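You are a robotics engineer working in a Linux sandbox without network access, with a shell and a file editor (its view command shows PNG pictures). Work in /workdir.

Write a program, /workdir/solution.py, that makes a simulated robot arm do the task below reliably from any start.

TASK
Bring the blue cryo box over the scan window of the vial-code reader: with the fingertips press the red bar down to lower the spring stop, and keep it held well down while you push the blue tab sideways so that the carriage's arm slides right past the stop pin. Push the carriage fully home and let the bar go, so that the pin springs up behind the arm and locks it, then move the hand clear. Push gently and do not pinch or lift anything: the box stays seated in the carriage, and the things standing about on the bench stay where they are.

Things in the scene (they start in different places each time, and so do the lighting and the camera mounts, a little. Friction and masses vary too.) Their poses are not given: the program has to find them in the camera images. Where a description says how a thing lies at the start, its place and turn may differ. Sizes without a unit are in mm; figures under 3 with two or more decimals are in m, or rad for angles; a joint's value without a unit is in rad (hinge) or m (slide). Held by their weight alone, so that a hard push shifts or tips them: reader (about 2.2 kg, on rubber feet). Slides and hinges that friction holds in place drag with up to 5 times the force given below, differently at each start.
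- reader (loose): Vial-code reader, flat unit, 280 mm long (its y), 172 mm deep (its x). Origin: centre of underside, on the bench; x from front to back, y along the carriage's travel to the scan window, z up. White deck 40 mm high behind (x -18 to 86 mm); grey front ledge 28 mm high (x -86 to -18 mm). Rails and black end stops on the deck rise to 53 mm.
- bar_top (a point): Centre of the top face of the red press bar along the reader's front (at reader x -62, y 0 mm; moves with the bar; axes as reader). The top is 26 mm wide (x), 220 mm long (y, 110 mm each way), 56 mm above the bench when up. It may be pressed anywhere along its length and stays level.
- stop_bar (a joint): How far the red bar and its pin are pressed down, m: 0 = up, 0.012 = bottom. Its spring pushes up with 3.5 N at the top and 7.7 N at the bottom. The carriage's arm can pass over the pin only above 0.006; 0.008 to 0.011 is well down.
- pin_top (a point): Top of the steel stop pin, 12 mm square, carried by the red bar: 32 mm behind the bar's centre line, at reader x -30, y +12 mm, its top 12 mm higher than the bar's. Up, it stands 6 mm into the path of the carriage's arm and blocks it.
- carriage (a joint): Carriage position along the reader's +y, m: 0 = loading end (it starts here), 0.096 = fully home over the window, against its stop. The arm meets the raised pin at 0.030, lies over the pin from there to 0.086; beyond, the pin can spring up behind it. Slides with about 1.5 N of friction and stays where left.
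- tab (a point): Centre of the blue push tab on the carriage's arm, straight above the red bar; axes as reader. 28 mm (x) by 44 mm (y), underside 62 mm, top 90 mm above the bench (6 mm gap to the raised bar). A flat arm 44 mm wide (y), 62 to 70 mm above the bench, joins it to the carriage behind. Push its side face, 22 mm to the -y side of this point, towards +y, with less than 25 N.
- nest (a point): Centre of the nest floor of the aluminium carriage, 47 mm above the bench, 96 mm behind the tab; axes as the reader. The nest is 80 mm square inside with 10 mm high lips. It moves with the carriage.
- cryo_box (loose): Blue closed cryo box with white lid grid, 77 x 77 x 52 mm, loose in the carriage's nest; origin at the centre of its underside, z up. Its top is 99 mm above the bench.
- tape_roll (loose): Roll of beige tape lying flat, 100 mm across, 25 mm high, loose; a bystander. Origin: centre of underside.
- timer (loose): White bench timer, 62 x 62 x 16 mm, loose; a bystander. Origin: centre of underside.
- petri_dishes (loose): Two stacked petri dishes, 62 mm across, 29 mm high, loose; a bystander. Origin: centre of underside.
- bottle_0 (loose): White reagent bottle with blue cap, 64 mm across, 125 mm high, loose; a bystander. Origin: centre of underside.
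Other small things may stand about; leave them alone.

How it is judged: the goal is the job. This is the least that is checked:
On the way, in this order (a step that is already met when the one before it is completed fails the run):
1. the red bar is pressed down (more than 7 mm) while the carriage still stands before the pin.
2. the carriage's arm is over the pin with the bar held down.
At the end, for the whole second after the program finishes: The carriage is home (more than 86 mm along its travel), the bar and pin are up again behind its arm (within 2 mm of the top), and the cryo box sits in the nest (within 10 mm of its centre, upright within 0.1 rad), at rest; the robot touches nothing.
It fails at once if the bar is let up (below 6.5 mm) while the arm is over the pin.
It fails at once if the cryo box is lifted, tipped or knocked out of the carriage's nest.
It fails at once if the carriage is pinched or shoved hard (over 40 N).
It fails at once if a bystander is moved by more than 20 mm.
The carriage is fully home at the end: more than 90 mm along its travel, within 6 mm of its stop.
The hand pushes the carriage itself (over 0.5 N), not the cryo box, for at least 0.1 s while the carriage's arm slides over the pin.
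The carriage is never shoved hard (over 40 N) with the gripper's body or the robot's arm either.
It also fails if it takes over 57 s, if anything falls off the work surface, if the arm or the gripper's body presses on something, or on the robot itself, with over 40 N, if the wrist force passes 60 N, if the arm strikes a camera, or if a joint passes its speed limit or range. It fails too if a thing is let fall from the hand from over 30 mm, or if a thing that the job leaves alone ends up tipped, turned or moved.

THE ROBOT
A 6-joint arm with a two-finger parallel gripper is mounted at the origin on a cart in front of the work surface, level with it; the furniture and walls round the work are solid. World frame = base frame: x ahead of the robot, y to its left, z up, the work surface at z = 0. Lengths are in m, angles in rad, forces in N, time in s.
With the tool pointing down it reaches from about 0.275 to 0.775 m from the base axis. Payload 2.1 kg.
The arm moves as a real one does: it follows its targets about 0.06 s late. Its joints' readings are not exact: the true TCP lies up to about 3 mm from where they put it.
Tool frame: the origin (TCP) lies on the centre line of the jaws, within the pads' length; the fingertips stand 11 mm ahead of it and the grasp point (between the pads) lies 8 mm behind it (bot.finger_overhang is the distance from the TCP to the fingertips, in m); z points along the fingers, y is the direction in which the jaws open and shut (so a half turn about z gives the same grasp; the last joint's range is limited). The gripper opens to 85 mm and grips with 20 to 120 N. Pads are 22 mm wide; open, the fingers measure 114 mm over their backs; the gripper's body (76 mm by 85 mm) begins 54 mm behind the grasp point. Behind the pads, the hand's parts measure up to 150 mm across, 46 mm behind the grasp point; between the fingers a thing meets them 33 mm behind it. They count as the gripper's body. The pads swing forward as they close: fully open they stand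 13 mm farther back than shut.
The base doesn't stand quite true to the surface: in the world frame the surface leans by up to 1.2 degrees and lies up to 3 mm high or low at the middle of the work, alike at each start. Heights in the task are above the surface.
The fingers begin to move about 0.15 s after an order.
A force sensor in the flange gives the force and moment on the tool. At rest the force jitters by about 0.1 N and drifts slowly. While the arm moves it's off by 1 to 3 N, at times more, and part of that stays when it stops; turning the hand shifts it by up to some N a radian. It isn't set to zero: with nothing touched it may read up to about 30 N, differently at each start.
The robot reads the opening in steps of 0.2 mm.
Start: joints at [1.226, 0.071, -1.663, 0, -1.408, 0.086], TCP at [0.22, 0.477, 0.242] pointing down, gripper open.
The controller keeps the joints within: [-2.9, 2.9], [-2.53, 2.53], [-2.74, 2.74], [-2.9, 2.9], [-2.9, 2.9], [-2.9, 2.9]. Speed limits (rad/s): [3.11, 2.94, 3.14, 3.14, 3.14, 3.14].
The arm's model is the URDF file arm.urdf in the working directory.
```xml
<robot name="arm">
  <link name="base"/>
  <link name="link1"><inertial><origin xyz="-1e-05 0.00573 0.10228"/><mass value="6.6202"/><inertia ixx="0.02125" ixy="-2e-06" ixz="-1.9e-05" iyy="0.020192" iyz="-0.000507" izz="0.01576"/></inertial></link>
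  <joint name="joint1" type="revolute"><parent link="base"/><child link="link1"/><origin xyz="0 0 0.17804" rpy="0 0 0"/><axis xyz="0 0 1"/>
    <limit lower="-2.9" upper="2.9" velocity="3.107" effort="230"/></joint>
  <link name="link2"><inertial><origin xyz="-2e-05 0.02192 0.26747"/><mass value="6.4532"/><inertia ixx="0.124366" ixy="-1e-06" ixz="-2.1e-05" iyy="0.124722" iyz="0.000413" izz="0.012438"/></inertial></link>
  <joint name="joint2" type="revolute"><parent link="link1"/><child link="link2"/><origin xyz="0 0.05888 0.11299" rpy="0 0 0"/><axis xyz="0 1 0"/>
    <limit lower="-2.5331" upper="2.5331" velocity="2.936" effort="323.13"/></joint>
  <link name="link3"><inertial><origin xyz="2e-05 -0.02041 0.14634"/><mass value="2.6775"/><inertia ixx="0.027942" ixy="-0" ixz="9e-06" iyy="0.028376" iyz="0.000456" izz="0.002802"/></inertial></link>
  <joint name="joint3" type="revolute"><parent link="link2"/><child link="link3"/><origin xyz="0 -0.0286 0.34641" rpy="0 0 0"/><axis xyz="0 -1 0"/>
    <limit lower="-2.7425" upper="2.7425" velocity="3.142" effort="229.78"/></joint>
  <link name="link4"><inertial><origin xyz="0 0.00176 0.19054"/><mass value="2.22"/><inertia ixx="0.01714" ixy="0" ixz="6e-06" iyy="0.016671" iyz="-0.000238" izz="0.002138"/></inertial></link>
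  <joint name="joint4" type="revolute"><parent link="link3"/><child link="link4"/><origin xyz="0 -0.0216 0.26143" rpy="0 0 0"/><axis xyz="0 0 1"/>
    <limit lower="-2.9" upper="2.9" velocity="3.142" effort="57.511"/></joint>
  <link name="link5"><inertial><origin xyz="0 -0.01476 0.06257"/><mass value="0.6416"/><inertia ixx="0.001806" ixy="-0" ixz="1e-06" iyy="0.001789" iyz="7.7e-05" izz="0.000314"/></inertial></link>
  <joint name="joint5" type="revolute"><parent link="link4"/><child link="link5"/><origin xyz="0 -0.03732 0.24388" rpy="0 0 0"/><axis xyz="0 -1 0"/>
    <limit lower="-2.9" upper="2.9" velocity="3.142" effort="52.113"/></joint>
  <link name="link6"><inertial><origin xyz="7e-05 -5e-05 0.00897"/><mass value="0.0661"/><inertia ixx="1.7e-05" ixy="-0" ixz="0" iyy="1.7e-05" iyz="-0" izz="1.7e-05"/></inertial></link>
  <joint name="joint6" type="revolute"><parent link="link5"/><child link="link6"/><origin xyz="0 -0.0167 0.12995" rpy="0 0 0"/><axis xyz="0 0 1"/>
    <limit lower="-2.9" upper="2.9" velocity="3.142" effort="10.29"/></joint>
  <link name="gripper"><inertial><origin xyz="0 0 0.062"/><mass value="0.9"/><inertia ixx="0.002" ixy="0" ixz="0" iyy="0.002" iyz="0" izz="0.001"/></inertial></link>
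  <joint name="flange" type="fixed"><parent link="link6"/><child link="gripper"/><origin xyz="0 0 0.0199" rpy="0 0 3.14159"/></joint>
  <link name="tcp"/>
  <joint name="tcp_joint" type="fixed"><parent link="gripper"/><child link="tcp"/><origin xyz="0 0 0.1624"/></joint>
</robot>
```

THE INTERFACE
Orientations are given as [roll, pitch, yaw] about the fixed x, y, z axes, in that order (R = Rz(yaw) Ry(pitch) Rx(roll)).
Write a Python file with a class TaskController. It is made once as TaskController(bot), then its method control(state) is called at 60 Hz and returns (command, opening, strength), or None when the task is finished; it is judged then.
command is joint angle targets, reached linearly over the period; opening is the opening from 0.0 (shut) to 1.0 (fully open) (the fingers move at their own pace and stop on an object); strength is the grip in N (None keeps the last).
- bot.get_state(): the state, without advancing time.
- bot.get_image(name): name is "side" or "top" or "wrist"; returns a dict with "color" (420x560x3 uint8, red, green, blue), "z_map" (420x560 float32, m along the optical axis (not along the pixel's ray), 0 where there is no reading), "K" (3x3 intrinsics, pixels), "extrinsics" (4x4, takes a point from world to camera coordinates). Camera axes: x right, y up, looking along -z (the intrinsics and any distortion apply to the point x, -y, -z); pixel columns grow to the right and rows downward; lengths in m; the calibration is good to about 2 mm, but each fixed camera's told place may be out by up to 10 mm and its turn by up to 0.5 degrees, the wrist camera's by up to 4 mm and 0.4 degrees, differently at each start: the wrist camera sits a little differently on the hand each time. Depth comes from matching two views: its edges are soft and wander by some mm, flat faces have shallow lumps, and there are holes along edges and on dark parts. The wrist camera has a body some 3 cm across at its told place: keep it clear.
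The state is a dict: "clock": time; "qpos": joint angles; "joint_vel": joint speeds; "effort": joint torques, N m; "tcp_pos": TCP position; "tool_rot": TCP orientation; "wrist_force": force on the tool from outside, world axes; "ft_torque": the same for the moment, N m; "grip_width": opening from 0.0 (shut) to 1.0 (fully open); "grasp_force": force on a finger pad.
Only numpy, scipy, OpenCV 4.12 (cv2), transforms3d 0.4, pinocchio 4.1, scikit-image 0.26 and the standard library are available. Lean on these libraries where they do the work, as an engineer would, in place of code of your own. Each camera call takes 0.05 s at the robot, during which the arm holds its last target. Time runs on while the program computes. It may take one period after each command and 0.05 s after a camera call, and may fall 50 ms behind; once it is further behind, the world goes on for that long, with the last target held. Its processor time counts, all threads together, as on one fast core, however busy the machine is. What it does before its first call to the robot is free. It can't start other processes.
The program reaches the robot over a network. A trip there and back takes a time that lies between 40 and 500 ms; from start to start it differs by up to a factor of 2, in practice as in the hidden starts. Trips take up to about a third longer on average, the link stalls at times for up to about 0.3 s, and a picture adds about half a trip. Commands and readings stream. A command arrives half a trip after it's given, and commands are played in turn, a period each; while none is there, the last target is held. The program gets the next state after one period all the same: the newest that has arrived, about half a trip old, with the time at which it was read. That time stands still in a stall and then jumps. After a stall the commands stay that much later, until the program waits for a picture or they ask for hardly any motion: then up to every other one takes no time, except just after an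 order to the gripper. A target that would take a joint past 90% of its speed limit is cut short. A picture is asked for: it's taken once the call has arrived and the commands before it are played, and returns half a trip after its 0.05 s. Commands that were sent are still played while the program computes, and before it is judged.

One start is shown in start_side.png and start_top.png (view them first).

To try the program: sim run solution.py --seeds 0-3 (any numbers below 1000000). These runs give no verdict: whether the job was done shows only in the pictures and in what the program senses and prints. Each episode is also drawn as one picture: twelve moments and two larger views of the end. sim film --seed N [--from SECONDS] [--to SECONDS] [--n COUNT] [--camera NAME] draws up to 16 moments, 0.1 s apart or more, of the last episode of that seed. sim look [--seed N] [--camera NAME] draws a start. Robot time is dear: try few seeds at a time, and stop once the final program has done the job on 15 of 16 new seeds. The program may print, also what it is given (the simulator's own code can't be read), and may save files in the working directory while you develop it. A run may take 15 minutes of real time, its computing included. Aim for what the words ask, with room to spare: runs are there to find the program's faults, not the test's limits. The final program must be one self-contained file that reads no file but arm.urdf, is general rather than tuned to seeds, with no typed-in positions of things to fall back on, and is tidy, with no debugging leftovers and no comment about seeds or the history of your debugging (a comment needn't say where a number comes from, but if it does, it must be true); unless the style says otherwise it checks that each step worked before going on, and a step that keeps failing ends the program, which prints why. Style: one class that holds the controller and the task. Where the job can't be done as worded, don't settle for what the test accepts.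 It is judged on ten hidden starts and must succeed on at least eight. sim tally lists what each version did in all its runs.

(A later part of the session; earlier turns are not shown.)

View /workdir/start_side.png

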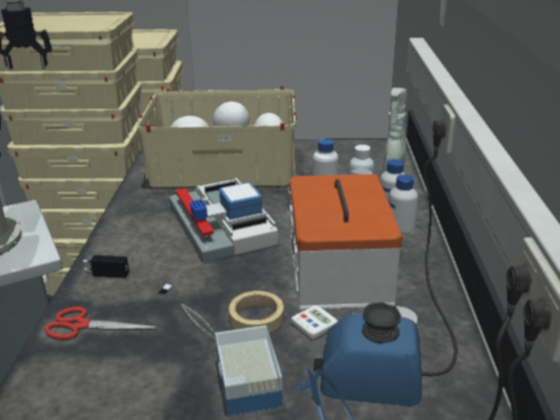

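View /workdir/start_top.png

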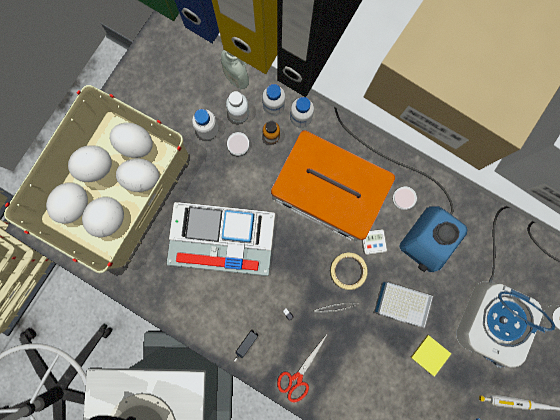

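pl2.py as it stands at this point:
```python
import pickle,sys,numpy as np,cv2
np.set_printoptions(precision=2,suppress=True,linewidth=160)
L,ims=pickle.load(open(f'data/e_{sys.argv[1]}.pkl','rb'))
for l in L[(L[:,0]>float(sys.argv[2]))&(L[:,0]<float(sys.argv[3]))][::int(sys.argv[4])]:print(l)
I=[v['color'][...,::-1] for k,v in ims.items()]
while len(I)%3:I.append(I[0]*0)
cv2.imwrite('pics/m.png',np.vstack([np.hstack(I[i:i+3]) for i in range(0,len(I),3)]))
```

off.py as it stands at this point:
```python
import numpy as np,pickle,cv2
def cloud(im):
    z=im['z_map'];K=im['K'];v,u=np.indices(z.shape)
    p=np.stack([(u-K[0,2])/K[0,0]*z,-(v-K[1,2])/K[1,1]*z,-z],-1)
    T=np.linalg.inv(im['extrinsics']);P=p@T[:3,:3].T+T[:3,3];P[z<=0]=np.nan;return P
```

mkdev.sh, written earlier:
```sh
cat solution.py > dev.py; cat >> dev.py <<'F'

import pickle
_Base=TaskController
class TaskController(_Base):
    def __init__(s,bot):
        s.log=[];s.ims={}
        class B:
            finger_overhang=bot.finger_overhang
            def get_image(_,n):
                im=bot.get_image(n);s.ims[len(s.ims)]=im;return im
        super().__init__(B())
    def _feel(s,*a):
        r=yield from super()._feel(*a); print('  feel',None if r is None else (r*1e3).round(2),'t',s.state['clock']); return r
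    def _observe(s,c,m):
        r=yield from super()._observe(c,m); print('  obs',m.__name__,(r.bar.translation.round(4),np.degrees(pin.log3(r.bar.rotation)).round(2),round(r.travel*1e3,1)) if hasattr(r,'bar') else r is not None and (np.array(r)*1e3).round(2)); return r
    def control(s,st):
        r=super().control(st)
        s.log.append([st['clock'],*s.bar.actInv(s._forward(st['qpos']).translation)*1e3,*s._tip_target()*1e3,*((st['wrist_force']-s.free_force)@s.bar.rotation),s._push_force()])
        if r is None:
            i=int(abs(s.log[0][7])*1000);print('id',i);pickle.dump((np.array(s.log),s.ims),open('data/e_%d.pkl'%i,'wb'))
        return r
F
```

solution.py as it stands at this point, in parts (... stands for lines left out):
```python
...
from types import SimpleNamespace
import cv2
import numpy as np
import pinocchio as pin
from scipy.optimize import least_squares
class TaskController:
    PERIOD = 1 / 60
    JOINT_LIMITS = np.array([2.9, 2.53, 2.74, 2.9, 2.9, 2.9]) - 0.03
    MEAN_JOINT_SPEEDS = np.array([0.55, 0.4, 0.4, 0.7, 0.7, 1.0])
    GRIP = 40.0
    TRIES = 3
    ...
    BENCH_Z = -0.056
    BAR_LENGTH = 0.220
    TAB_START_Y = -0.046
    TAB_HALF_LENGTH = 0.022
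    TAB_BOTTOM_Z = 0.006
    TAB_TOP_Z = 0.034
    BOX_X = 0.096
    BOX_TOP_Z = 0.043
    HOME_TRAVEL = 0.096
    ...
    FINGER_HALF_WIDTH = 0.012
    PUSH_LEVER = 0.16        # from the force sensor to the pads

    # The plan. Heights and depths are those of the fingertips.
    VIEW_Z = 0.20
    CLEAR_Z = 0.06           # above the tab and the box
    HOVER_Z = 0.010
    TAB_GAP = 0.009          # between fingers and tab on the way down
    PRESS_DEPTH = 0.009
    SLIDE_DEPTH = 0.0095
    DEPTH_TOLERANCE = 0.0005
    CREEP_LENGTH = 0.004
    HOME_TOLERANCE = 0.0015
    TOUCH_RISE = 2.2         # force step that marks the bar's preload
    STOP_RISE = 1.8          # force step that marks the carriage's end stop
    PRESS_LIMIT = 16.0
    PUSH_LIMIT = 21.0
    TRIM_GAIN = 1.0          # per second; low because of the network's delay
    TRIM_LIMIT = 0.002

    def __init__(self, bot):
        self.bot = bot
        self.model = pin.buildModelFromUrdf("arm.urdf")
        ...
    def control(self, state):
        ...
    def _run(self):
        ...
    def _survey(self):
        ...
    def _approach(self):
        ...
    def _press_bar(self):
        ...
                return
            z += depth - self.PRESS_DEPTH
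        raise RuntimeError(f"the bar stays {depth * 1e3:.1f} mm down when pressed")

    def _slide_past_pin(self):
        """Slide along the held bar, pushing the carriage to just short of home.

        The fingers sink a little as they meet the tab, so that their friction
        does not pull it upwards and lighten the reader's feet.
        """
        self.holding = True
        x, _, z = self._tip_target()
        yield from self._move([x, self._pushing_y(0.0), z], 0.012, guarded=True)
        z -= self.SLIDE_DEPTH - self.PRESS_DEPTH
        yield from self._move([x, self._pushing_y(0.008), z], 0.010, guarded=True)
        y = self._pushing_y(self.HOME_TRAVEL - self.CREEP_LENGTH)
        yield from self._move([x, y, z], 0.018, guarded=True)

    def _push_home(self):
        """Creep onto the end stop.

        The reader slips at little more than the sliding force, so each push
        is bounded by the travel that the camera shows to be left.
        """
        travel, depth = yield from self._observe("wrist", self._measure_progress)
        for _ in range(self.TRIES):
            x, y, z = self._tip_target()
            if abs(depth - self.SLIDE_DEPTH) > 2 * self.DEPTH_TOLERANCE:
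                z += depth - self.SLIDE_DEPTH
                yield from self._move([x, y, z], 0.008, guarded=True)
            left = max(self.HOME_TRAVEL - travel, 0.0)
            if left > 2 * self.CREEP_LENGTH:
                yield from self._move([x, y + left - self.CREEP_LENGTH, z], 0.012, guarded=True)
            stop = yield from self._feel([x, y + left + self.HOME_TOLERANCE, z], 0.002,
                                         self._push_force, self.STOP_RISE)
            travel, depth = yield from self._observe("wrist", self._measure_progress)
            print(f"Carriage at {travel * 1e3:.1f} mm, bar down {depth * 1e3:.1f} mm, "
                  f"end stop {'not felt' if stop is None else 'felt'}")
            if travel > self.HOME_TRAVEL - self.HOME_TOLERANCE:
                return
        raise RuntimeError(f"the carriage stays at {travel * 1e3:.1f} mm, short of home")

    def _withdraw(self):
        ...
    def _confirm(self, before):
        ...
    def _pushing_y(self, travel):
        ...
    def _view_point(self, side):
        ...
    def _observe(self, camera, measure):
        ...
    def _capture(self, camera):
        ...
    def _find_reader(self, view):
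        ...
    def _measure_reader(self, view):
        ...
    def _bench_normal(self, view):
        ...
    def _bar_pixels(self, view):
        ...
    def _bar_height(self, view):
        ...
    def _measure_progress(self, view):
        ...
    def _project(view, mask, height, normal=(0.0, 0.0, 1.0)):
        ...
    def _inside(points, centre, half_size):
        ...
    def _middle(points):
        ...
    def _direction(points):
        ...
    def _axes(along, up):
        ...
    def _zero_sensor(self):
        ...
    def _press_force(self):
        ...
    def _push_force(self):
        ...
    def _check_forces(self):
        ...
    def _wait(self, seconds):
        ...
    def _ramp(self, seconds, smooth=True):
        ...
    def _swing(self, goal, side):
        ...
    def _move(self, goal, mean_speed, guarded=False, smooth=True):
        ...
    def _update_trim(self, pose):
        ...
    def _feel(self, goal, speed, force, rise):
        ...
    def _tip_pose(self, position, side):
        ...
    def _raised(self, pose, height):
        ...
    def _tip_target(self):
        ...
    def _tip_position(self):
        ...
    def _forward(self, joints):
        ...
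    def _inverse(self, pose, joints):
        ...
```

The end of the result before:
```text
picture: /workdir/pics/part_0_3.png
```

```bash
cd /workdir; python pl2.py 2526 27.2 29.3 5; echo; python pl2.py 255 27 29 5; echo; python pl2.py 6631 24.9 27 5
```

View /workdir/pics/part_0_3.png

```text
[ 27.22  -0.63  15.2  -12.46  -0.    15.68 -12.67   0.69 -13.02   3.16  13.9 ]
[ 27.29  -0.63  15.2  -12.46  -0.    14.14 -12.67   0.36 -12.91   3.35  13.97]
[ 27.38  -0.63  15.21 -12.45  -0.    12.64 -12.67   0.58 -12.96   3.26  13.89]
[ 27.46  -0.63  15.15 -12.46  -0.    11.65 -12.67  -0.22  -9.54   3.56  10.24]
[ 27.55  -0.65  15.02 -12.49  -0.    11.31 -12.67   0.34  -1.32   5.03   0.94]
[ 27.62  -0.64  14.8  -12.56  -0.    11.3  -12.66   0.47   5.3    5.4   -6.47]
[ 27.72  -0.59  13.94 -12.58  -0.    11.3  -12.53   0.43   6.19   5.85  -7.75]
[ 27.78  -0.54  13.22 -12.57  -0.    11.3  -12.12  -0.11   5.88   5.21  -7.27]
[ 27.87  -0.51  12.84 -12.56  -0.    11.3  -11.35   0.09   5.44   5.56  -7.48]
[ 27.97  -0.52  12.84 -12.57  -0.    11.3  -10.19   0.47   6.03   5.62  -7.79]
[ 28.04  -0.52  12.84 -12.56  -0.    11.3   -8.63  -0.27   6.15   5.53  -7.7 ]
[ 28.12  -0.52  12.84 -12.34  -0.    11.3   -6.74  -0.09   5.22   5.07  -7.14]
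[ 28.22  -0.52  12.84 -11.57  -0.    11.3   -4.59   0.75   5.46   5.17  -6.83]
[ 28.3   -0.53  12.88 -10.33  -0.    11.3   -2.28   0.91   4.91   4.35  -6.15]
[28.38 -0.52 12.9  -8.89 -0.   11.3   0.08  1.59  4.59  3.83 -5.57]
[28.46 -0.56 12.68 -6.77 -0.   11.3   2.37  1.1   4.54  2.71 -4.33]
[28.55 -0.6  12.02 -3.99 -0.   11.3   4.47  0.51  2.89  1.97 -3.05]
[28.62 -0.68 11.33 -1.77 -0.   11.3   6.3   0.8   0.53 -0.38 -0.01]
[28.72 -0.53 11.14  1.03 -0.   11.3   7.78 -0.05  0.27 -0.57  0.03]
[28.8  -0.29 11.18  3.59 -0.   11.3   8.87  0.1   0.33  0.13 -0.08]
[28.88 -0.14 11.19  5.84 -0.   11.3   9.56  0.68  0.28 -0.84  0.03]
[28.97 -0.05 11.24  7.71 -0.   11.3   9.91  0.65 -0.33 -0.65  0.09]
[29.05 -0.02 11.27  9.14 -0.   11.3  10.    0.39  0.18 -0.22  0.07]
[29.13 -0.01 11.29 10.14 -0.   11.3  10.1  -0.16  0.24 -0.07  0.05]
[29.22 -0.01 11.29 10.73 -0.   11.3  11.59  0.28  0.32 -0.32 -0.05]

[ 27.01  -0.87  15.28 -11.45  -0.    14.68 -11.47   0.49 -14.09   3.53  14.35]
[ 27.08  -0.87  15.28 -11.45  -0.    13.1  -11.47   0.57 -14.09   3.6   14.44]
[ 27.18  -0.86  15.27 -11.45  -0.    11.87 -11.47   0.44 -13.39   3.59  13.87]
[ 27.27  -0.83  15.16 -11.45  -0.    11.27 -11.47  -0.86  -6.46   5.75   6.05]
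[ 27.34  -0.82  15.02 -11.47  -0.    11.2  -11.47  -1.03   0.89   4.72  -1.93]
[ 27.43  -0.58  14.47 -11.21  -0.    11.2  -11.4   -1.96   5.25   5.55  -6.14]
[ 27.51  -0.23  13.29 -10.93  -0.    11.2  -11.09  -1.12   5.86   5.47  -6.36]
[ 27.59  -0.07  12.53 -10.82  -0.    11.2  -10.41  -0.78   5.3    5.15  -6.37]
[ 27.66  -0.05  12.39 -10.81  -0.    11.2   -9.31  -0.91   5.95   5.38  -6.89]
[ 27.76  -0.04  12.4  -10.8   -0.    11.2   -7.8   -0.84   5.83   5.16  -6.94]
[ 27.85  -0.02  12.41 -10.64  -0.    11.2   -5.92  -1.88   5.21   5.06  -6.02]
[ 27.93  -0.04  12.4  -10.19  -0.    11.2   -3.77  -0.82   5.24   5.18  -6.25]
[28.01 -0.09 12.4  -9.43 -0.   11.2  -1.44  0.59  5.41  4.38 -6.12]
[28.09 -0.12 12.4  -8.13 -0.   11.2   0.92  2.34  4.17  3.83 -4.94]
[28.18 -0.32 12.13 -6.17 -0.   11.2   3.18  1.72  2.74  3.54 -3.51]
[28.26 -0.47 11.73 -3.84 -0.   11.2   5.24  0.64  2.77  2.22 -3.07]
[28.35 -0.82 11.1  -1.3  -0.   11.2   6.98 -0.13 -0.29 -0.41 -0.02]
[28.43 -0.75 10.96  0.87 -0.   11.2   8.33  0.27 -0.35 -0.87 -0.02]
[28.52 -0.41 11.02  3.71 -0.   11.2   9.26  0.34  0.13 -1.12 -0.07]
[28.6  -0.2  11.1   6.   -0.   11.2   9.78  0.09 -0.28 -0.07 -0.06]
[28.67 -0.11 11.14  7.55 -0.   11.2   9.98 -0.23  0.18 -0.29 -0.07]
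[28.77 -0.06 11.18  9.3  -0.   11.2  10.   -0.07 -0.04 -0.77 -0.02]
[28.83 -0.02 11.19 10.12 -0.   11.2  10.72 -0.16 -0.27 -0.19 -0.07]
[28.93 -0.02 11.19 10.8  -0.   11.2  13.72  0.11 -0.29 -0.47 -0.07]

[ 24.91  -0.62  13.91  -7.58  -0.    14.45  -7.59  -0.21 -13.14   4.33  13.  ]
[ 25.    -0.63  13.91  -7.58  -0.    12.97  -7.59  -0.46 -12.85   4.55  13.01]
[ 25.07  -0.62  13.91  -7.58  -0.    11.49  -7.59   0.06 -12.92   4.35  12.93]
[25.16 -0.6  13.8  -7.6  -0.   10.43 -7.59 -0.97 -6.41  4.57  5.83]
[25.24 -0.57 13.69 -7.59 -0.   10.   -7.59 -1.9  -0.25  4.22 -1.25]
[25.33 -0.4  13.12 -7.34 -0.    9.97 -7.59 -1.69  4.36  4.55 -6.08]
[25.42 -0.11 12.04 -6.99 -0.    9.97 -7.44 -1.45  4.78  4.78 -6.17]
[25.5   0.01 11.4  -6.88 -0.    9.97 -6.92 -0.75  4.65  4.42 -6.2 ]
[25.58  0.02 11.3  -6.88 -0.    9.97 -5.9  -1.03  5.41  4.82 -6.67]
[25.67  0.03 11.31 -6.86 -0.    9.97 -4.38 -0.9   5.24  4.62 -6.55]
[25.75  0.04 11.31 -6.57 -0.    9.97 -2.44 -1.16  4.33  4.5  -5.8 ]
[25.82  0.01 11.31 -5.97 -0.    9.97 -0.2   0.08  5.16  4.22 -6.1 ]
[25.91 -0.05 11.28 -4.85 -0.    9.97  2.14  2.21  4.38  3.92 -5.06]
[26.   -0.31 10.88 -2.71 -0.    9.97  4.42  1.01  3.19  3.28 -3.77]
[26.07 -0.44 10.51 -0.56 -0.    9.97  6.43  0.63  3.    1.89 -3.31]
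[26.17 -0.64  9.95  2.09 -0.    9.97  8.04  0.52  0.54 -0.71 -0.1 ]
[26.24 -0.71  9.66  4.08 -0.    9.97  9.16  0.32  0.01 -1.07 -0.05]
[26.32 -0.46  9.71  6.21 -0.    9.97  9.78 -0.3  -0.53 -1.66 -0.01]
[26.42 -0.24  9.78  8.35 -0.    9.97  9.99 -0.05 -0.61 -1.31  0.  ]
[26.5  -0.1   9.85  9.77 -0.    9.97 10.03 -0.75 -0.61 -1.3  -0.02]
[26.57 -0.05  9.88 10.53 -0.    9.97 11.1   0.19 -0.5  -0.99  0.01]
[26.67 -0.05  9.89 10.86 -0.    9.97 14.66 -0.34 -0.44 -1.06  0.03]
[26.74 -0.05  9.89 10.88 -0.    9.97 20.99 -0.28 -0.36 -1.12  0.03]
[26.82 -0.22  9.83 11.1  -0.    9.97 29.43 -0.37 -0.44 -1.37 -0.04]
[26.92 -0.57  9.77 13.97 -0.    9.97 38.73 -0.41  0.2  -1.69 -0.1 ]
[26.99 -0.54  9.81 19.21 -0.    9.97 47.46 -0.04  0.02 -1.08 -0.09]
```

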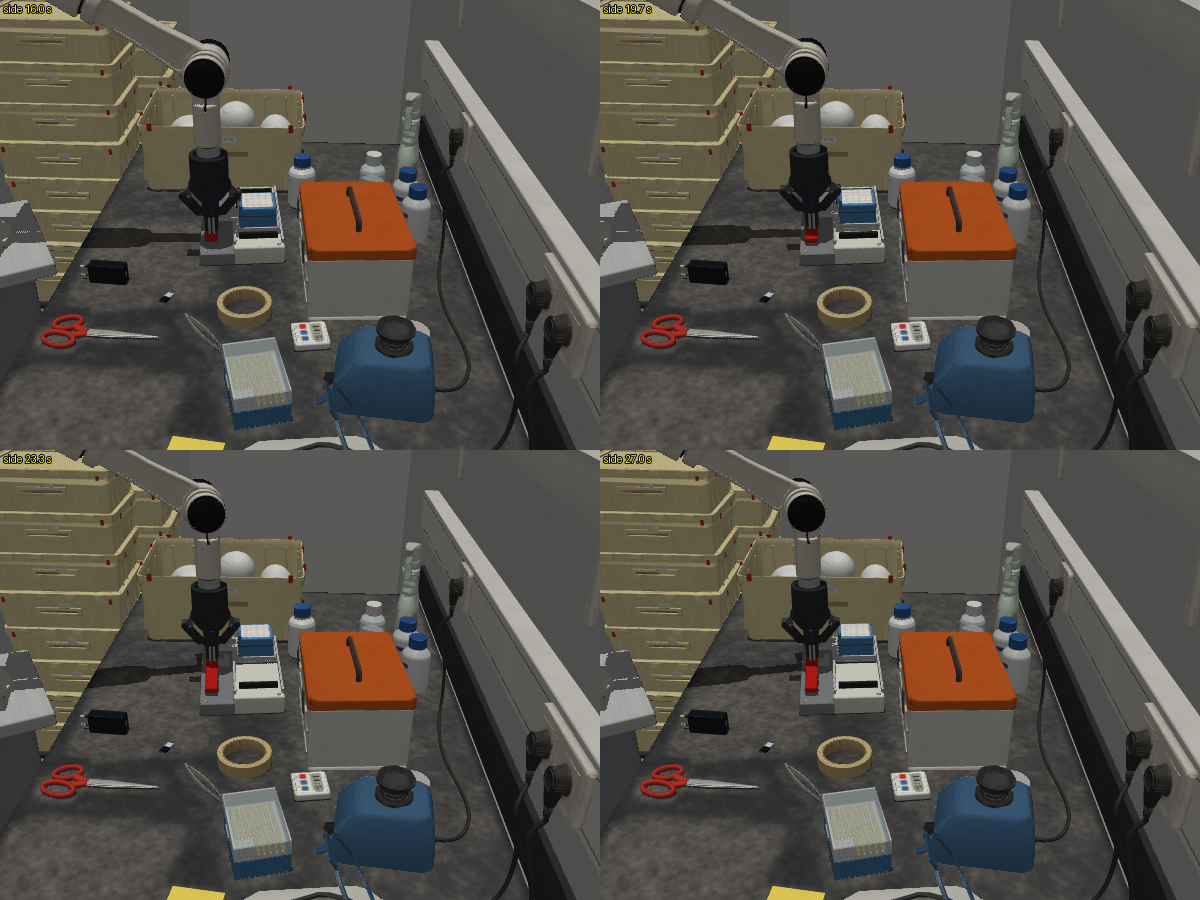

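```bash
cd /workdir; python - <<'E'
s=open('solution.py').read()
def rep(a,b):
    global s
    assert s.count(a)==1,a
    s=s.replace(a,b)
rep("    PRESS_DEPTH = 0.009\n    SLIDE_DEPTH = 0.0095\n","    PRESS_DEPTH = 0.0087     # before the slide\n    SLIDE_DEPTH = 0.0099     # after the slide\n    HOME_DEPTH = 0.0104      # at the end stop\n")
rep("DEPTH_TOLERANCE = 0.0005","DEPTH_TOLERANCE = 0.0004")
rep("""        The fingers sink a little as they meet the tab, so that their friction
        does not pull it upwards and lighten the reader's feet.
""","""        The fingers keep sinking a little while they push, so that their friction
        on the tab loads the reader's feet instead of lightening them.
""")
rep("""        z -= self.SLIDE_DEPTH - self.PRESS_DEPTH
        yield from self._move([x, self._pushing_y(0.008), z], 0.010, guarded=True)
        y = self._pushing_y(self.HOME_TRAVEL - self.CREEP_LENGTH)
        yield from self._move([x, y, z], 0.018, guarded=True)
""","""        sink = self.SLIDE_DEPTH - self.PRESS_DEPTH
        yield from self._move([x, self._pushing_y(0.004), z - sink / 4], 0.006, guarded=True)
        y = self._pushing_y(self.HOME_TRAVEL - self.CREEP_LENGTH)
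        yield from self._move([x, y, z - sink], 0.018, guarded=True, smooth=False)
""")
rep("""            if abs(depth - self.SLIDE_DEPTH) > 2 * self.DEPTH_TOLERANCE:
                z += depth - self.SLIDE_DEPTH
                yield from self._move([x, y, z], 0.008, guarded=True)
""","""            z += depth - self.HOME_DEPTH
""")
open('solution.py','w').write(s)
E
sh mkdev.sh; sim run dev.py --seeds 3,8 | grep -v _reader; python pl2.py 2526 16.5 27.5 20; echo; python pl2.py 255 16.3 27.3 20
```

```text
seed 3: ran (33.76 s)
  peaks (forces smoothed over 0.04 s; joint_speed as a share of its limit): {'wrist_N': 20.69, 'joint_speed': 0.58}
  printed:
      obs _bar_height -0.13
      feel [ 1.000e-02 -8.899e+01 -3.170e+00] t 15.1583
      obs _bar_height -8.66
    Bar pressed down 8.7 mm
      obs _measure_progress [92.56  9.94]
      feel [ -0.39  13.27 -13.33] t 25.9583
      obs _measure_progress [95.73 10.27]
    Carriage at 95.7 mm, bar down 10.3 mm, end stop felt
    Done: carriage locked at 95.2 mm, bar up, box seated; reader moved 0.5 mm, turned 0.0 deg
      slide z -13.14 -12.46 push 14.9 fz 6.8
    id 2526
seed 8: ran (33.42 s)
  peaks (forces smoothed over 0.04 s; joint_speed as a share of its limit): {'wrist_N': 19.7, 'joint_speed': 0.59}
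  printed:
      obs _bar_height 0.62
      feel [ -0.   -88.99  -1.97] t 14.875
      obs _bar_height -8.49
    Bar pressed down 8.5 mm
      obs _measure_progress [92.73  9.93]
      feel [ -0.7   13.09 -12.17] t 25.475
      obs _measure_progress [95.6 10.1]
    Carriage at 95.6 mm, bar down 10.1 mm, end stop felt
    Done: carriage locked at 96.1 mm, bar up, box seated; reader moved 0.3 mm, turned -0.0 deg
      slide z -11.99 -11.48 push 14.5 fz 7.9
    id 255
seed 3 drawn, picture: /workdir/pics/film_13_3.png
seed 8 drawn, picture: /workdir/pics/film_13_8.png
2 run
[ 16.73   0.02 -89.07 -11.89  -0.   -88.99 -11.87  -1.35  -0.43   6.41   0.03]
[ 17.07   0.02 -89.06 -11.89  -0.   -84.5  -11.87  -1.46  -1.1    6.62   1.04]
[ 17.4    0.1  -85.27 -12.39  -0.   -80.01 -11.87  -0.54  -6.83   6.51   7.9 ]
[ 17.73   0.09 -81.93 -12.27  -0.   -78.37 -11.99   0.79 -13.98   4.81  14.84]
[ 18.07   0.05 -80.36 -12.29  -0.   -76.   -12.17   0.78 -14.95   5.4   15.06]
[ 18.4    0.07 -78.04 -12.33  -0.   -70.59 -12.22   1.36 -15.     6.01  15.17]
[ 18.73   0.04 -72.53 -12.37  -0.   -64.59 -12.28   0.35 -13.64   5.41  14.92]
[ 19.07   0.02 -66.4  -12.41  -0.   -58.58 -12.34   0.7  -14.4    5.46  15.  ]
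[ 19.4    0.01 -60.42 -12.46  -0.   -52.57 -12.41   0.51 -15.05   5.9   14.95]
[ 19.72  -0.   -54.83 -12.5   -0.   -46.57 -12.47   0.48 -14.09   6.28  14.93]
[ 20.06  -0.02 -48.67 -12.55  -0.   -40.56 -12.53  -0.54 -13.84   6.26  14.85]
[ 20.4   -0.03 -42.52 -12.6   -0.   -34.55 -12.59  -0.55 -14.3    6.    14.9 ]
[ 20.73  -0.05 -36.65 -12.67  -0.   -28.55 -12.65  -0.52 -14.51   7.08  14.89]
[ 21.06  -0.08 -30.65 -12.72  -0.   -22.54 -12.71  -0.11 -14.31   6.38  15.02]
[ 21.4   -0.09 -24.49 -12.78  -0.   -16.53 -12.77   0.34 -14.82   7.34  14.89]
[ 21.73  -0.11 -18.5  -12.84  -0.   -10.53 -12.84   0.17 -13.98   7.78  14.86]
[ 22.07  -0.14 -12.51 -12.91  -0.    -4.52 -12.9   -0.02 -13.95   7.43  14.91]
[ 22.39  -0.2   -6.68 -13.01  -0.     1.49 -12.96   0.13 -14.19   8.82  14.78]
[ 22.73  -0.33  -0.56 -13.11  -0.     7.49 -13.02   1.27 -14.29   8.29  14.83]
[ 23.07  -0.42   5.54 -13.08  -0.    12.   -13.07   2.36 -13.36   5.6   14.42]
[ 23.81  -0.42  10.12 -13.05  -0.    12.23 -13.09   2.03 -13.87   5.34  14.66]
[ 24.16  -0.4   10.13 -13.03  -0.    12.9  -13.15   2.16 -14.39   4.78  15.15]
[ 24.49  -0.4   10.68 -13.08  -0.    13.57 -13.21   1.52 -14.11   6.18  15.23]
[ 24.82  -0.41  11.34 -13.13  -0.    14.24 -13.27   1.51 -14.12   6.4   15.01]
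[ 25.15  -0.4   11.99 -13.18  -0.    14.91 -13.34   0.89 -13.77   7.68  14.93]
[ 25.48  -0.39  12.66 -13.23  -0.    15.57 -13.4    0.67 -14.56   8.18  15.26]
[ 25.82  -0.39  13.25 -13.3   -0.    16.24 -13.46  -0.06 -15.52   9.03  16.12]
[ 26.16  -0.38  13.38 -13.35  -0.    16.51 -13.49  -0.51 -18.27   9.95  18.65]
[ 26.91  -0.36  13.74 -13.35  -0.    14.43 -13.49  -0.24 -16.64   9.79  16.75]
[ 27.24  -0.34  13.53 -13.48  -0.    10.51 -13.49  -1.01  -3.2    7.94   2.09]

[ 16.43   0.02 -89.08 -10.73  -0.   -88.99 -10.67  -0.94  -0.5    6.08   0.75]
[ 16.76   0.02 -89.08 -10.73  -0.   -84.69 -10.67  -0.74  -0.43   6.09   0.9 ]
[ 17.07   0.11 -85.91 -10.76  -0.   -80.02 -10.67   0.4   -6.19   6.26   7.51]
[ 17.42   0.1  -81.55 -10.79  -0.   -78.55 -10.78   0.15 -13.83   5.8   14.26]
[ 17.74   0.08 -80.54 -10.8   -0.   -76.02 -10.97  -0.43 -13.79   5.48  14.53]
[ 18.1    0.04 -78.13 -10.85  -0.   -70.89 -11.02   0.12 -14.02   5.88  14.4 ]
[ 18.43  -0.03 -74.11 -11.02  -0.   -64.89 -11.08   0.87 -14.16   7.69  14.36]
[ 18.76  -0.31 -68.15 -11.37  -0.   -58.88 -11.14   1.05 -14.17   7.79  14.51]
[ 19.09  -0.38 -62.15 -11.47  -0.   -52.87 -11.21   0.19 -14.57   8.02  14.56]
[ 19.43  -0.39 -55.99 -11.5   -0.   -46.87 -11.27   0.1  -14.56   8.93  14.56]
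[ 19.77  -0.42 -49.99 -11.54  -0.   -40.86 -11.33  -0.46 -14.4    8.03  14.56]
[ 20.08  -0.43 -44.28 -11.58  -0.   -34.85 -11.39  -1.22 -14.33   7.99  14.59]
[ 20.43  -0.44 -37.98 -11.62  -0.   -28.85 -11.45  -1.1  -14.77   7.97  14.54]
[ 20.77  -0.49 -31.98 -11.66  -0.   -22.84 -11.51  -1.13 -14.4    7.44  14.46]
[ 21.07  -0.53 -26.42 -11.7   -0.   -16.83 -11.57  -1.41 -14.38   7.88  14.44]
[ 21.43  -0.57 -20.14 -11.75  -0.   -10.83 -11.64  -1.17 -14.19   7.35  14.43]
[ 21.75  -0.61 -14.3  -11.79  -0.    -4.82 -11.7   -0.88 -14.42   7.76  14.58]
[ 22.1   -0.66  -8.02 -11.84  -0.     1.19 -11.76  -1.49 -14.9    8.05  14.62]
[ 22.43  -0.69  -2.02 -11.89  -0.     7.19 -11.82  -1.19 -13.61   7.43  14.53]
[ 22.76  -0.74   3.81 -11.95  -0.    12.   -11.87  -1.18 -14.62   8.12  14.59]
[ 23.54  -0.75  10.33 -12.02  -0.    12.2  -11.89   0.05 -13.66   7.03  14.4 ]
[ 23.88  -0.76  10.32 -12.02  -0.    12.87 -11.96   0.01 -13.9    6.97  14.46]
[ 24.22  -0.71  10.9  -12.03  -0.    13.53 -12.02   0.39 -14.05   6.95  14.34]
[ 24.53  -0.7   11.51 -12.05  -0.    14.2  -12.09  -0.02 -14.08   7.41  14.77]
[ 24.88  -0.7   12.17 -12.08  -0.    14.87 -12.15   0.61 -14.56   7.94  15.12]
[ 25.19  -0.7   12.8  -12.12  -0.    15.53 -12.22   0.45 -14.27   8.39  15.11]
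[ 25.55  -0.69  13.13 -12.2   -0.    16.07 -12.27  -0.38 -17.8    9.82  17.86]
[ 26.48  -0.66  13.74 -12.22  -0.    15.72 -12.27  -0.02 -16.     9.45  15.89]
[ 26.79  -0.65  13.73 -12.21  -0.    10.56 -12.27  -0.27 -15.5    9.36  15.3 ]
[ 27.13  -0.26  12.18 -12.32  -0.    10.07 -11.83  -1.17   5.77   5.98  -7.15]
```

```bash
cd /workdir; sed -i 's/PUSH_LIMIT = 21.0/PUSH_LIMIT = 24.0/' solution.py; sim run solution.py --seeds 100-107
```

```text
seed 100: ran (30.9 s)
  peaks (forces smoothed over 0.04 s; joint_speed as a share of its limit): {'wrist_N': 14.9, 'joint_speed': 0.58}
  printed:
    Bar pressed down 8.6 mm
    Carriage at 94.7 mm, bar down 10.2 mm, end stop felt
    Done: carriage locked at 95.7 mm, bar up, box seated; reader moved 0.3 mm, turned -0.1 deg
seed 101: ran (33.07 s)
  peaks (forces smoothed over 0.04 s; joint_speed as a share of its limit): {'wrist_N': 20.01, 'joint_speed': 0.59}
  printed:
    Bar pressed down 8.6 mm
    Carriage at 95.2 mm, bar down 10.2 mm, end stop felt
    Done: carriage locked at 95.3 mm, bar up, box seated; reader moved 0.4 mm, turned -0.0 deg
seed 102: ran (31.18 s)
  peaks (forces smoothed over 0.04 s; joint_speed as a share of its limit): {'wrist_N': 17.24, 'joint_speed': 0.59}
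  printed:
    Bar pressed down 8.6 mm
    Carriage at 95.6 mm, bar down 10.3 mm, end stop felt
    Done: carriage locked at 95.8 mm, bar up, box seated; reader moved 0.4 mm, turned -0.1 deg
seed 103: ran (34.28 s)
  peaks (forces smoothed over 0.04 s; joint_speed as a share of its limit): {'wrist_N': 16.51, 'joint_speed': 0.59}
  printed:
    Bar pressed down 8.7 mm
    Carriage at 94.6 mm, bar down 10.4 mm, end stop not felt
    Done: carriage locked at 96.0 mm, bar up, box seated; reader moved 7.4 mm, turned -1.0 deg
seed 104: ran (32.25 s)
  peaks (forces smoothed over 0.04 s; joint_speed as a share of its limit): {'wrist_N': 16.76, 'joint_speed': 0.59}
  printed:
    Bar pressed down 8.6 mm
    Carriage at 95.8 mm, bar down 10.2 mm, end stop felt
    Done: carriage locked at 95.1 mm, bar up, box seated; reader moved 0.1 mm, turned -0.1 deg
seed 105: ran (31.75 s)
  peaks (forces smoothed over 0.04 s; joint_speed as a share of its limit): {'wrist_N': 19.7, 'joint_speed': 0.59}
  printed:
    Bar pressed down 8.5 mm
    Carriage at 95.5 mm, bar down 10.2 mm, end stop felt
    Done: carriage locked at 96.0 mm, bar up, box seated; reader moved 0.5 mm, turned 0.2 deg
seed 106: ran (33.66 s)
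  peaks (forces smoothed over 0.04 s; joint_speed as a share of its limit): {'wrist_N': 16.16, 'joint_speed': 0.58}
  printed:
    Bar pressed down 8.7 mm
    Carriage at 94.7 mm, bar down 10.3 mm, end stop not felt
    Done: carriage locked at 95.8 mm, bar up, box seated; reader moved 6.9 mm, turned -0.8 deg
seed 107: ran (31.82 s)
  peaks (forces smoothed over 0.04 s; joint_speed as a share of its limit): {'wrist_N': 15.65, 'joint_speed': 0.58}
  printed:
    Bar pressed down 8.6 mm
    Carriage at 95.8 mm, bar down 10.3 mm, end stop felt
    Done: carriage locked at 95.8 mm, bar up, box seated; reader moved 0.1 mm, turned -0.0 deg
seed 100 drawn, picture: /workdir/pics/film_21_100.png
seed 101 drawn, picture: /workdir/pics/film_21_101.png
seed 102 drawn, picture: /workdir/pics/film_21_102.png
seed 103 drawn, picture: /workdir/pics/film_21_103.png
seed 104 drawn, picture: /workdir/pics/film_21_104.png
seed 105 drawn, picture: /workdir/pics/film_21_105.png
seed 106 drawn, picture: /workdir/pics/film_21_106.png
seed 107 drawn, picture: /workdir/pics/film_21_107.png
8 run
```

```bash
cd /workdir; sh mkdev.sh; sim run dev.py --seeds 103,106 > o.txt; grep -v _reader o.txt; for i in $(grep ' id ' o.txt | awk '{print $2}'); do python pl2.py $i 16 28 14; echo; done
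```

```text
seed 103: ran (34.28 s)
  peaks (forces smoothed over 0.04 s; joint_speed as a share of its limit): {'wrist_N': 16.51, 'joint_speed': 0.59}
  printed:
      obs _bar_height -0.16
      feel [ 1.000e-02 -8.898e+01 -1.240e+00] t 14.8917
      obs _bar_height -8.65
    Bar pressed down 8.7 mm
      obs _measure_progress [86.16 10.  ]
      feel None t 26.6667
      obs _measure_progress [94.65 10.38]
    Carriage at 94.6 mm, bar down 10.4 mm, end stop not felt
    Done: carriage locked at 96.0 mm, bar up, box seated; reader moved 7.4 mm, turned -1.0 deg
      slide z -11.24 -10.31 push 14.5 fz 7.6
    id 1356
seed 106: ran (33.66 s)
  peaks (forces smoothed over 0.04 s; joint_speed as a share of its limit): {'wrist_N': 16.16, 'joint_speed': 0.58}
  printed:
      obs _bar_height 1.0
      feel [  0.   -89.    -2.23] t 14.5083
      obs _bar_height -8.65
    Bar pressed down 8.7 mm
      obs _measure_progress [87.88  9.98]
      feel None t 26.0667
      obs _measure_progress [94.74 10.3 ]
    Carriage at 94.7 mm, bar down 10.3 mm, end stop not felt
    Done: carriage locked at 95.8 mm, bar up, box seated; reader moved 6.9 mm, turned -0.8 deg
      slide z -12.18 -11.46 push 13.8 fz 6.9
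    id 549
seed 103 drawn, picture: /workdir/pics/film_23_103.png
seed 106 drawn, picture: /workdir/pics/film_23_106.png
2 run
[ 16.4   -0.01 -89.06  -9.97  -0.   -88.99  -9.94  -0.15   0.54   5.51  -0.89]
[ 16.63  -0.01 -89.05  -9.98  -0.   -86.69  -9.94  -0.07   0.64   5.55  -0.94]
[ 16.87   0.05 -88.64 -10.35  -0.   -81.69  -9.94  -0.78  -6.67   5.38   7.61]
[ 17.1    0.29 -83.71 -10.27  -0.   -80.    -9.94   0.09  -6.13   4.72   6.84]
[ 17.33   0.27 -81.83  -9.95  -0.   -79.06 -10.01  -0.09 -12.34   3.39  12.68]
[ 17.57   0.27 -81.7   -9.95  -0.   -76.65 -10.19  -0.24 -13.07   4.28  13.27]
[ 17.81   0.17 -79.27 -10.07  -0.   -75.4  -10.25  -0.67 -12.69   5.79  13.1 ]
[ 18.03   0.19 -78.05 -10.13  -0.   -71.19 -10.29  -1.17 -12.4    6.09  13.11]
[ 18.15   0.25 -76.88 -10.17  -0.   -66.99 -10.33  -1.   -13.61   6.13  14.18]
[ 18.5    0.33 -73.2  -10.12  -0.   -62.79 -10.37  -0.66 -14.22   5.58  14.11]
[ 18.74   0.39 -70.1  -10.19  -0.   -58.58 -10.42  -0.96 -14.04   6.44  14.18]
[ 18.98   0.42 -65.8  -10.25  -0.   -54.38 -10.46  -1.29 -13.82   6.72  14.17]
[ 19.2    0.47 -61.79 -10.28  -0.   -50.17 -10.5   -0.77 -13.29   7.64  14.15]
[ 19.43   0.61 -57.74 -10.36  -0.   -45.97 -10.55  -0.32 -13.93   6.64  14.33]
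[ 19.67   0.72 -53.34 -10.43  -0.   -41.76 -10.59   0.65 -13.77   6.37  14.4 ]
[ 19.91   0.77 -49.02 -10.46  -0.   -37.56 -10.63   0.45 -14.02   7.33  14.27]
[ 20.14   0.8  -44.82 -10.52  -0.   -33.35 -10.68   0.51 -14.57   7.21  14.5 ]
[ 20.37   0.84 -40.77 -10.56  -0.   -29.15 -10.72   0.75 -14.23   7.37  14.46]
[ 20.59   0.86 -36.68 -10.68  -0.   -24.94 -10.76   1.03 -14.01   7.67  14.33]
[ 20.83   0.88 -32.34 -10.72  -0.   -20.74 -10.8    1.05 -13.76   7.66  14.31]
[ 21.07   0.89 -28.11 -10.82  -0.   -16.53 -10.85   0.75 -13.81   7.46  14.3 ]
[ 21.31   0.91 -23.75 -10.88  -0.   -12.33 -10.89   1.51 -14.6    7.48  14.6 ]
[ 21.53   0.92 -19.69 -10.92  -0.    -8.12 -10.93   1.09 -14.23   7.19  14.65]
[ 21.77   0.95 -15.47 -10.95  -0.    -3.92 -10.98   1.04 -14.98   7.97  14.66]
[ 22.     0.93 -11.25 -11.03  -0.     0.29 -11.02   0.75 -14.31   7.69  14.57]
[ 22.23   0.95  -7.18 -11.07  -0.     4.49 -11.06   0.95 -14.6    8.47  14.5 ]
[ 22.48   0.96  -2.66 -11.12  -0.     8.7  -11.11   0.32 -14.33   8.03  14.53]
[ 22.7    0.99   1.39 -11.13  -0.    12.   -11.14   1.01 -13.55   8.12  14.35]
[ 22.94   0.94   5.78 -11.23  -0.    12.   -11.14   0.78 -14.77   7.99  14.65]
[ 23.63   0.96  10.11 -11.25  -0.    14.36 -11.3    1.46 -14.04   6.9   14.56]
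[ 23.87   0.93  10.84 -11.37  -0.    17.83 -11.54   0.99 -14.31   8.3   14.6 ]
[ 24.1    0.86  15.43 -11.67  -0.    18.24 -11.54   0.65 -14.08   8.09  14.51]
[ 24.32   0.87  15.92 -11.75  -0.    18.71 -11.54   0.34 -14.39   7.58  14.79]
[ 24.57   0.86  16.44 -11.74  -0.    19.18 -11.54   0.7  -14.37   6.42  14.32]
[ 24.79   0.86  16.89 -11.73  -0.    19.64 -11.54   1.04 -14.4    6.49  14.57]
[ 25.02   0.85  17.38 -11.72  -0.    20.11 -11.54   1.31 -14.45   6.29  14.56]
[ 25.27   0.86  17.88 -11.7   -0.    20.58 -11.54   1.5  -14.03   6.01  14.64]
[ 25.5    0.84  18.41 -11.71  -0.    21.04 -11.54   1.36 -13.4    6.07  13.62]
[ 25.73   0.83  18.89 -11.7   -0.    21.51 -11.54   1.07 -12.91   5.67  13.39]
[ 25.97   0.82  19.37 -11.68  -0.    21.98 -11.54   1.44 -12.86   5.39  13.31]
[ 26.2    0.81  19.84 -11.67  -0.    22.44 -11.54   1.17 -12.57   5.54  13.14]
[ 26.43   0.8   20.32 -11.67  -0.    22.91 -11.54   1.47 -12.47   5.54  13.09]
[ 26.67   0.79  20.84 -11.66  -0.    23.34 -11.54   0.98 -12.41   5.18  12.89]
[ 26.9    0.77  21.3  -11.64  -0.    23.34 -11.54   1.24 -12.67   4.72  12.81]
[ 27.52   0.78  21.42 -11.64  -0.    22.32 -11.54   0.9  -12.2    4.61  12.83]
[ 27.75   0.76  21.39 -11.65  -0.    18.37 -11.54   1.33 -11.4    4.85  11.39]
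[ 27.98   0.62  20.78 -11.92  -0.    17.34 -11.53   2.51   6.64   5.51  -7.56]

[ 16.01   0.01 -89.07 -10.98  -0.   -88.97 -10.93  -2.05   0.49   5.11  -0.19]
[ 16.24   0.01 -89.07 -10.99  -0.   -86.35 -10.93  -1.91   0.7    5.18  -0.2 ]
[ 16.47   0.07 -87.9  -11.31  -0.   -81.41 -10.93  -0.85  -5.84   5.86   7.19]
[ 16.7    0.15 -83.3  -11.27  -0.   -80.   -10.93  -1.3  -12.56   3.2   13.33]
[ 16.94   0.12 -81.44 -11.22  -0.   -78.9  -11.02  -1.19 -10.67   3.21  11.38]
[ 17.17   0.07 -80.91 -11.25  -0.   -76.53 -11.19  -1.74 -11.26   4.04  12.47]
[ 17.41  -0.04 -78.34 -11.35  -0.   -75.1  -11.24  -1.76 -12.28   5.53  12.97]
[ 17.64  -0.07 -77.37 -11.38  -0.   -70.89 -11.29  -1.17 -13.3    5.83  13.91]
[ 17.87  -0.01 -73.28 -11.37  -0.   -66.69 -11.33  -1.07 -12.66   5.11  13.51]
[ 18.11  -0.01 -68.93 -11.39  -0.   -62.48 -11.37  -1.35 -12.43   5.43  13.72]
[ 18.33   0.01 -64.9  -11.41  -0.   -58.28 -11.41  -1.39 -12.64   5.34  13.8 ]
[ 18.57   0.02 -60.7  -11.45  -0.   -54.08 -11.46  -0.91 -12.63   5.58  13.88]
[ 18.81   0.03 -56.34 -11.49  -0.   -49.87 -11.5   -0.94 -13.12   5.78  13.9 ]
[ 19.04   0.03 -52.13 -11.53  -0.   -45.67 -11.54  -1.13 -13.27   6.41  13.99]
[ 19.1    0.03 -51.08 -11.53  -0.   -41.46 -11.59  -0.54 -13.28   6.3   13.92]
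[ 19.49   0.04 -47.08 -11.58  -0.   -37.26 -11.63  -0.81 -13.17   6.12  14.01]
[ 19.74   0.05 -42.37 -11.61  -0.   -33.05 -11.67  -1.08 -13.94   6.24  13.91]
[ 19.98   0.06 -38.17 -11.66  -0.   -28.85 -11.72  -0.49 -12.46   7.28  13.77]
[ 20.2    0.08 -34.12 -11.69  -0.   -24.64 -11.76  -0.9  -13.5    6.85  13.87]
[ 20.44   0.09 -29.76 -11.73  -0.   -20.44 -11.8   -0.75 -12.86   6.92  13.8 ]
[ 20.66   0.09 -25.85 -11.78  -0.   -16.23 -11.84  -1.19 -12.85   7.36  13.73]
[ 20.9    0.12 -21.49 -11.83  -0.   -12.03 -11.89  -1.04 -12.63   7.    13.72]
[ 21.13   0.13 -17.29 -11.88  -0.    -7.82 -11.93  -0.9  -13.27   7.1   13.73]
[ 21.37   0.13 -13.09 -11.92  -0.    -3.62 -11.97  -0.53 -13.43   7.34  13.76]
[ 21.61   0.17  -8.73 -12.02  -0.     0.59 -12.02  -0.45 -12.74   6.83  13.81]
[ 21.84   0.19  -4.52 -12.06  -0.     4.79 -12.06  -1.1  -12.7    6.94  13.83]
[ 22.07   0.19  -0.46 -12.1   -0.     9.   -12.1   -0.91 -13.21   7.27  13.82]
[ 22.31   0.21   3.89 -12.14  -0.    12.   -12.13   0.25 -13.61   7.24  13.89]
[ 22.53   0.21   7.94 -12.18  -0.    12.   -12.13  -0.33 -13.     7.13  13.71]
[ 23.13   0.23  10.61 -12.2   -0.    14.69 -12.41  -0.19 -12.61   7.65  13.62]
[ 23.37   0.24  12.36 -12.3   -0.    16.25 -12.56  -0.27 -13.53   8.19  14.24]
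[ 23.6    0.27  14.63 -12.39  -0.    16.72 -12.56  -0.38 -13.31   8.2   14.11]
[ 23.82   0.27  14.94 -12.43  -0.    17.18 -12.56  -0.08 -13.72   7.89  14.22]
[ 24.07   0.3   15.43 -12.43  -0.    17.65 -12.56  -0.53 -13.47   7.51  14.3 ]
[ 24.3    0.31  15.89 -12.44  -0.    18.12 -12.56  -0.35 -13.74   7.6   14.06]
[ 24.53   0.31  16.36 -12.45  -0.    18.58 -12.56  -0.48 -14.45   6.88  14.24]
[ 24.76   0.32  16.82 -12.45  -0.    19.05 -12.56  -0.77 -13.87   7.16  14.15]
[ 25.     0.33  17.27 -12.47  -0.    19.52 -12.56  -0.79 -12.76   7.57  13.58]
[ 25.23   0.37  17.76 -12.47  -0.    19.98 -12.56  -0.53 -13.01   8.07  13.64]
[ 25.47   0.39  18.23 -12.47  -0.    20.45 -12.56  -0.15 -13.21   7.9   13.69]
[ 25.69   0.39  18.68 -12.48  -0.    20.92 -12.56  -0.2  -13.05   8.03  13.64]
[ 25.93   0.41  19.17 -12.49  -0.    21.38 -12.56  -0.02 -12.94   7.45  13.58]
[ 26.15   0.42  19.62 -12.5   -0.    21.62 -12.56  -0.41 -12.93   7.49  13.49]
[ 26.76   0.43  19.98 -12.5   -0.    21.59 -12.56  -0.04 -12.94   7.44  13.41]
[ 26.98   0.41  19.98 -12.51  -0.    18.93 -12.56  -0.15 -13.01   7.52  13.42]
[ 27.21   0.43  19.78 -12.6   -0.    15.74 -12.56  -0.67  -0.23   5.86  -0.27]
[ 27.46   0.47  17.35 -12.68  -0.    15.62 -12.36  -0.27   6.49   5.54  -7.12]
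[ 27.67   0.47  16.99 -12.68  -0.    15.62 -10.09  -0.36   7.04   5.54  -7.48]
[ 27.93   0.45  17.   -12.46  -0.    15.62  -4.96   0.89   6.91   5.71  -7.11]
```

```bash
cd /workdir; python - <<'E'
from off import *
from scipy.spatial.transform import Rotation as Ro
np.set_printoptions(precision=1,suppress=True,linewidth=200)
log,ims=pickle.load(open('data/d_578.pkl','rb'))
st=log[-1][1];R=Ro.from_euler('xyz',st['tool_rot']).as_matrix()
P=((cloud(ims['end'])-st['tcp_pos'])@R*1e3).reshape(-1,3);P=P[np.isfinite(P[:,0])];P[:,2]=11-P[:,2]
P=P[P[:,2]>-8]
ys=np.arange(-30,31,3);print('   ',ys.astype(float))
for h in range(-6,75,3):
    print('%3d'%h,np.array([np.percentile(P[k,0],70) if (k:=(abs(P[:,2]-h)<1.5)&(abs(P[:,1]-y)<1.5)).sum()>3 else np.nan for y in ys]))
cv2.imwrite('pics/m.png',cv2.resize((255*(ims['preA']['color'][260:420,220:440,::-1]/255)**.5).astype('u1'),None,fx=5,fy=5,interpolation=cv2.INTER_CUBIC))
E
```

View /workdir/pics/m.png

```text
    [-30. -27. -24. -21. -18. -15. -12.  -9.  -6.  -3.   0.   3.   6.   9.  12.  15.  18.  21.  24.  27.  30.]
 -6 [nan nan nan nan nan nan nan nan 2.4 nan nan nan nan nan nan nan nan nan nan nan nan]
 -3 [nan nan nan nan nan nan nan nan  0. nan nan nan nan nan nan nan nan nan nan nan nan]
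  0 [ nan  nan  nan  nan  nan -5.   nan  nan  nan  nan  6.2  nan  nan  nan  nan  nan  nan  nan  nan  nan  nan]
  3 [nan nan nan nan nan nan nan nan nan 7.1 7.3 7.9 nan nan nan nan nan nan nan nan nan]
  6 [nan nan nan nan nan nan nan 7.6 8.6 8.6 8.8 8.6 nan nan nan nan nan nan nan nan nan]
  9 [nan nan nan nan nan nan 4.3 8.7 9.3 9.2 9.2 9.4 7.  4.7 nan nan nan nan nan nan nan]
 12 [nan nan nan nan nan 4.6 4.8 6.8 9.2 9.5 9.2 9.2 5.8 5.5 4.5 nan nan nan nan nan nan]
 15 [nan nan nan nan nan 4.8 5.  6.  9.1 9.3 9.2 9.2 6.5 5.7 5.1 nan nan nan nan nan nan]
 18 [nan nan nan nan nan 4.8 5.  6.4 9.2 9.2 9.4 9.3 7.1 5.7 5.1 nan nan nan nan nan nan]
 21 [nan nan nan nan nan 5.  5.  7.  9.3 9.4 9.6 9.6 7.8 5.4 4.4 nan nan nan nan nan nan]
 24 [nan nan nan nan nan 4.8 5.2 7.4 9.7 9.5 9.5 9.5 6.5 5.4 4.5 nan nan nan nan nan nan]
 27 [nan nan nan nan nan 5.  5.2 8.1 9.6 9.5 9.5 9.3 7.  5.3 4.8 nan nan nan nan nan nan]
 30 [nan nan nan nan nan 5.1 5.3 7.7 9.5 9.4 9.4 9.6 7.3 5.2 4.8 nan nan nan nan nan nan]
 33 [nan nan nan nan nan 5.3 5.6 8.6 9.4 9.2 9.3 9.4 7.2 5.7 5.1 nan nan nan nan nan nan]
 36 [ nan  nan  nan  nan -0.3  5.6  6.9  9.1  9.4  9.   9.4  9.3  8.6  7.   nan  nan  nan  nan -0.9  nan  nan]
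 39 [nan nan nan 0.8 nan 7.1 9.4 9.6 9.5 8.8 7.4 9.3 8.9 8.7 nan 3.6 nan nan nan nan nan]
 42 [ nan  nan  nan  2.4  4.7  9.3 10.5 10.7 10.   6.9  4.1 10.2 10.7 10.2  9.   5.3  4.   2.5  nan  nan  nan]
 45 [ 8.3  9.   nan  4.8  5.1 10.4 11.5 11.8 10.4  9.4  5.  10.8 11.7 11.   9.9  5.4  5.1  7.7  nan  nan  nan]
 48 [10.1 10.4 10.1  5.3  5.2 10.3 11.4 11.7 10.5  8.6  4.1 10.7 11.8 10.8 10.1  5.8  5.3 10.5 10.3 10.3  9.2]
 51 [11.2 11.4 10.4  5.6  5.4 10.3 10.5 10.6 10.3  9.3  4.8 -0.7 10.6 10.5 10.4  6.4  6.3 10.7 11.5 11.1  9.8]
 54 [11.3 11.6 10.4  6.8  5.6 10.2 10.3 10.3 10.3  9.   8.9  9.7 10.4 10.6 10.2  6.2  9.1 11.  11.6 10.6 10.1]
 57 [ 9.9 10.1  5.9  2.   3.  10.3 10.2 10.5 10.3  8.4  8.9 10.4 10.7 10.4 10.3  8.5  8.9  9.8 10.3 10.1 10. ]
 60 [10.   6.8  6.8  nan  8.6 10.6 10.3 10.4 10.4  3.3 10.1 10.4 10.5 10.6 10.5  9.7  7.9  8.5  9.  10.1 10.5]
 63 [10.   9.3  nan  nan  8.4 12.4 11.9 11.8 11.6  6.5 10.3 10.9 11.5 11.9 12.3 11.4  9.3  4.5  9.5 10.1 10.5]
 66 [ 9.6  nan  nan  nan 14.1 14.7 14.5 14.5 13.9  nan  nan 11.9 14.2 14.7 14.8 13.9  9.4  4.4  nan  9.7 10.4]
 69 [ nan  nan  nan  nan 15.1 15.3 15.2 15.3 15.2  nan  nan 14.4 15.3 15.3 15.3 14.9  9.4  4.4  nan 10.4  9.9]
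 72 [ nan  nan  nan  nan 15.2 15.3 15.3 15.4 15.1  nan  nan 14.6 15.4 15.4 15.4 15.2 10.8  nan  nan  nan  9.2]
```

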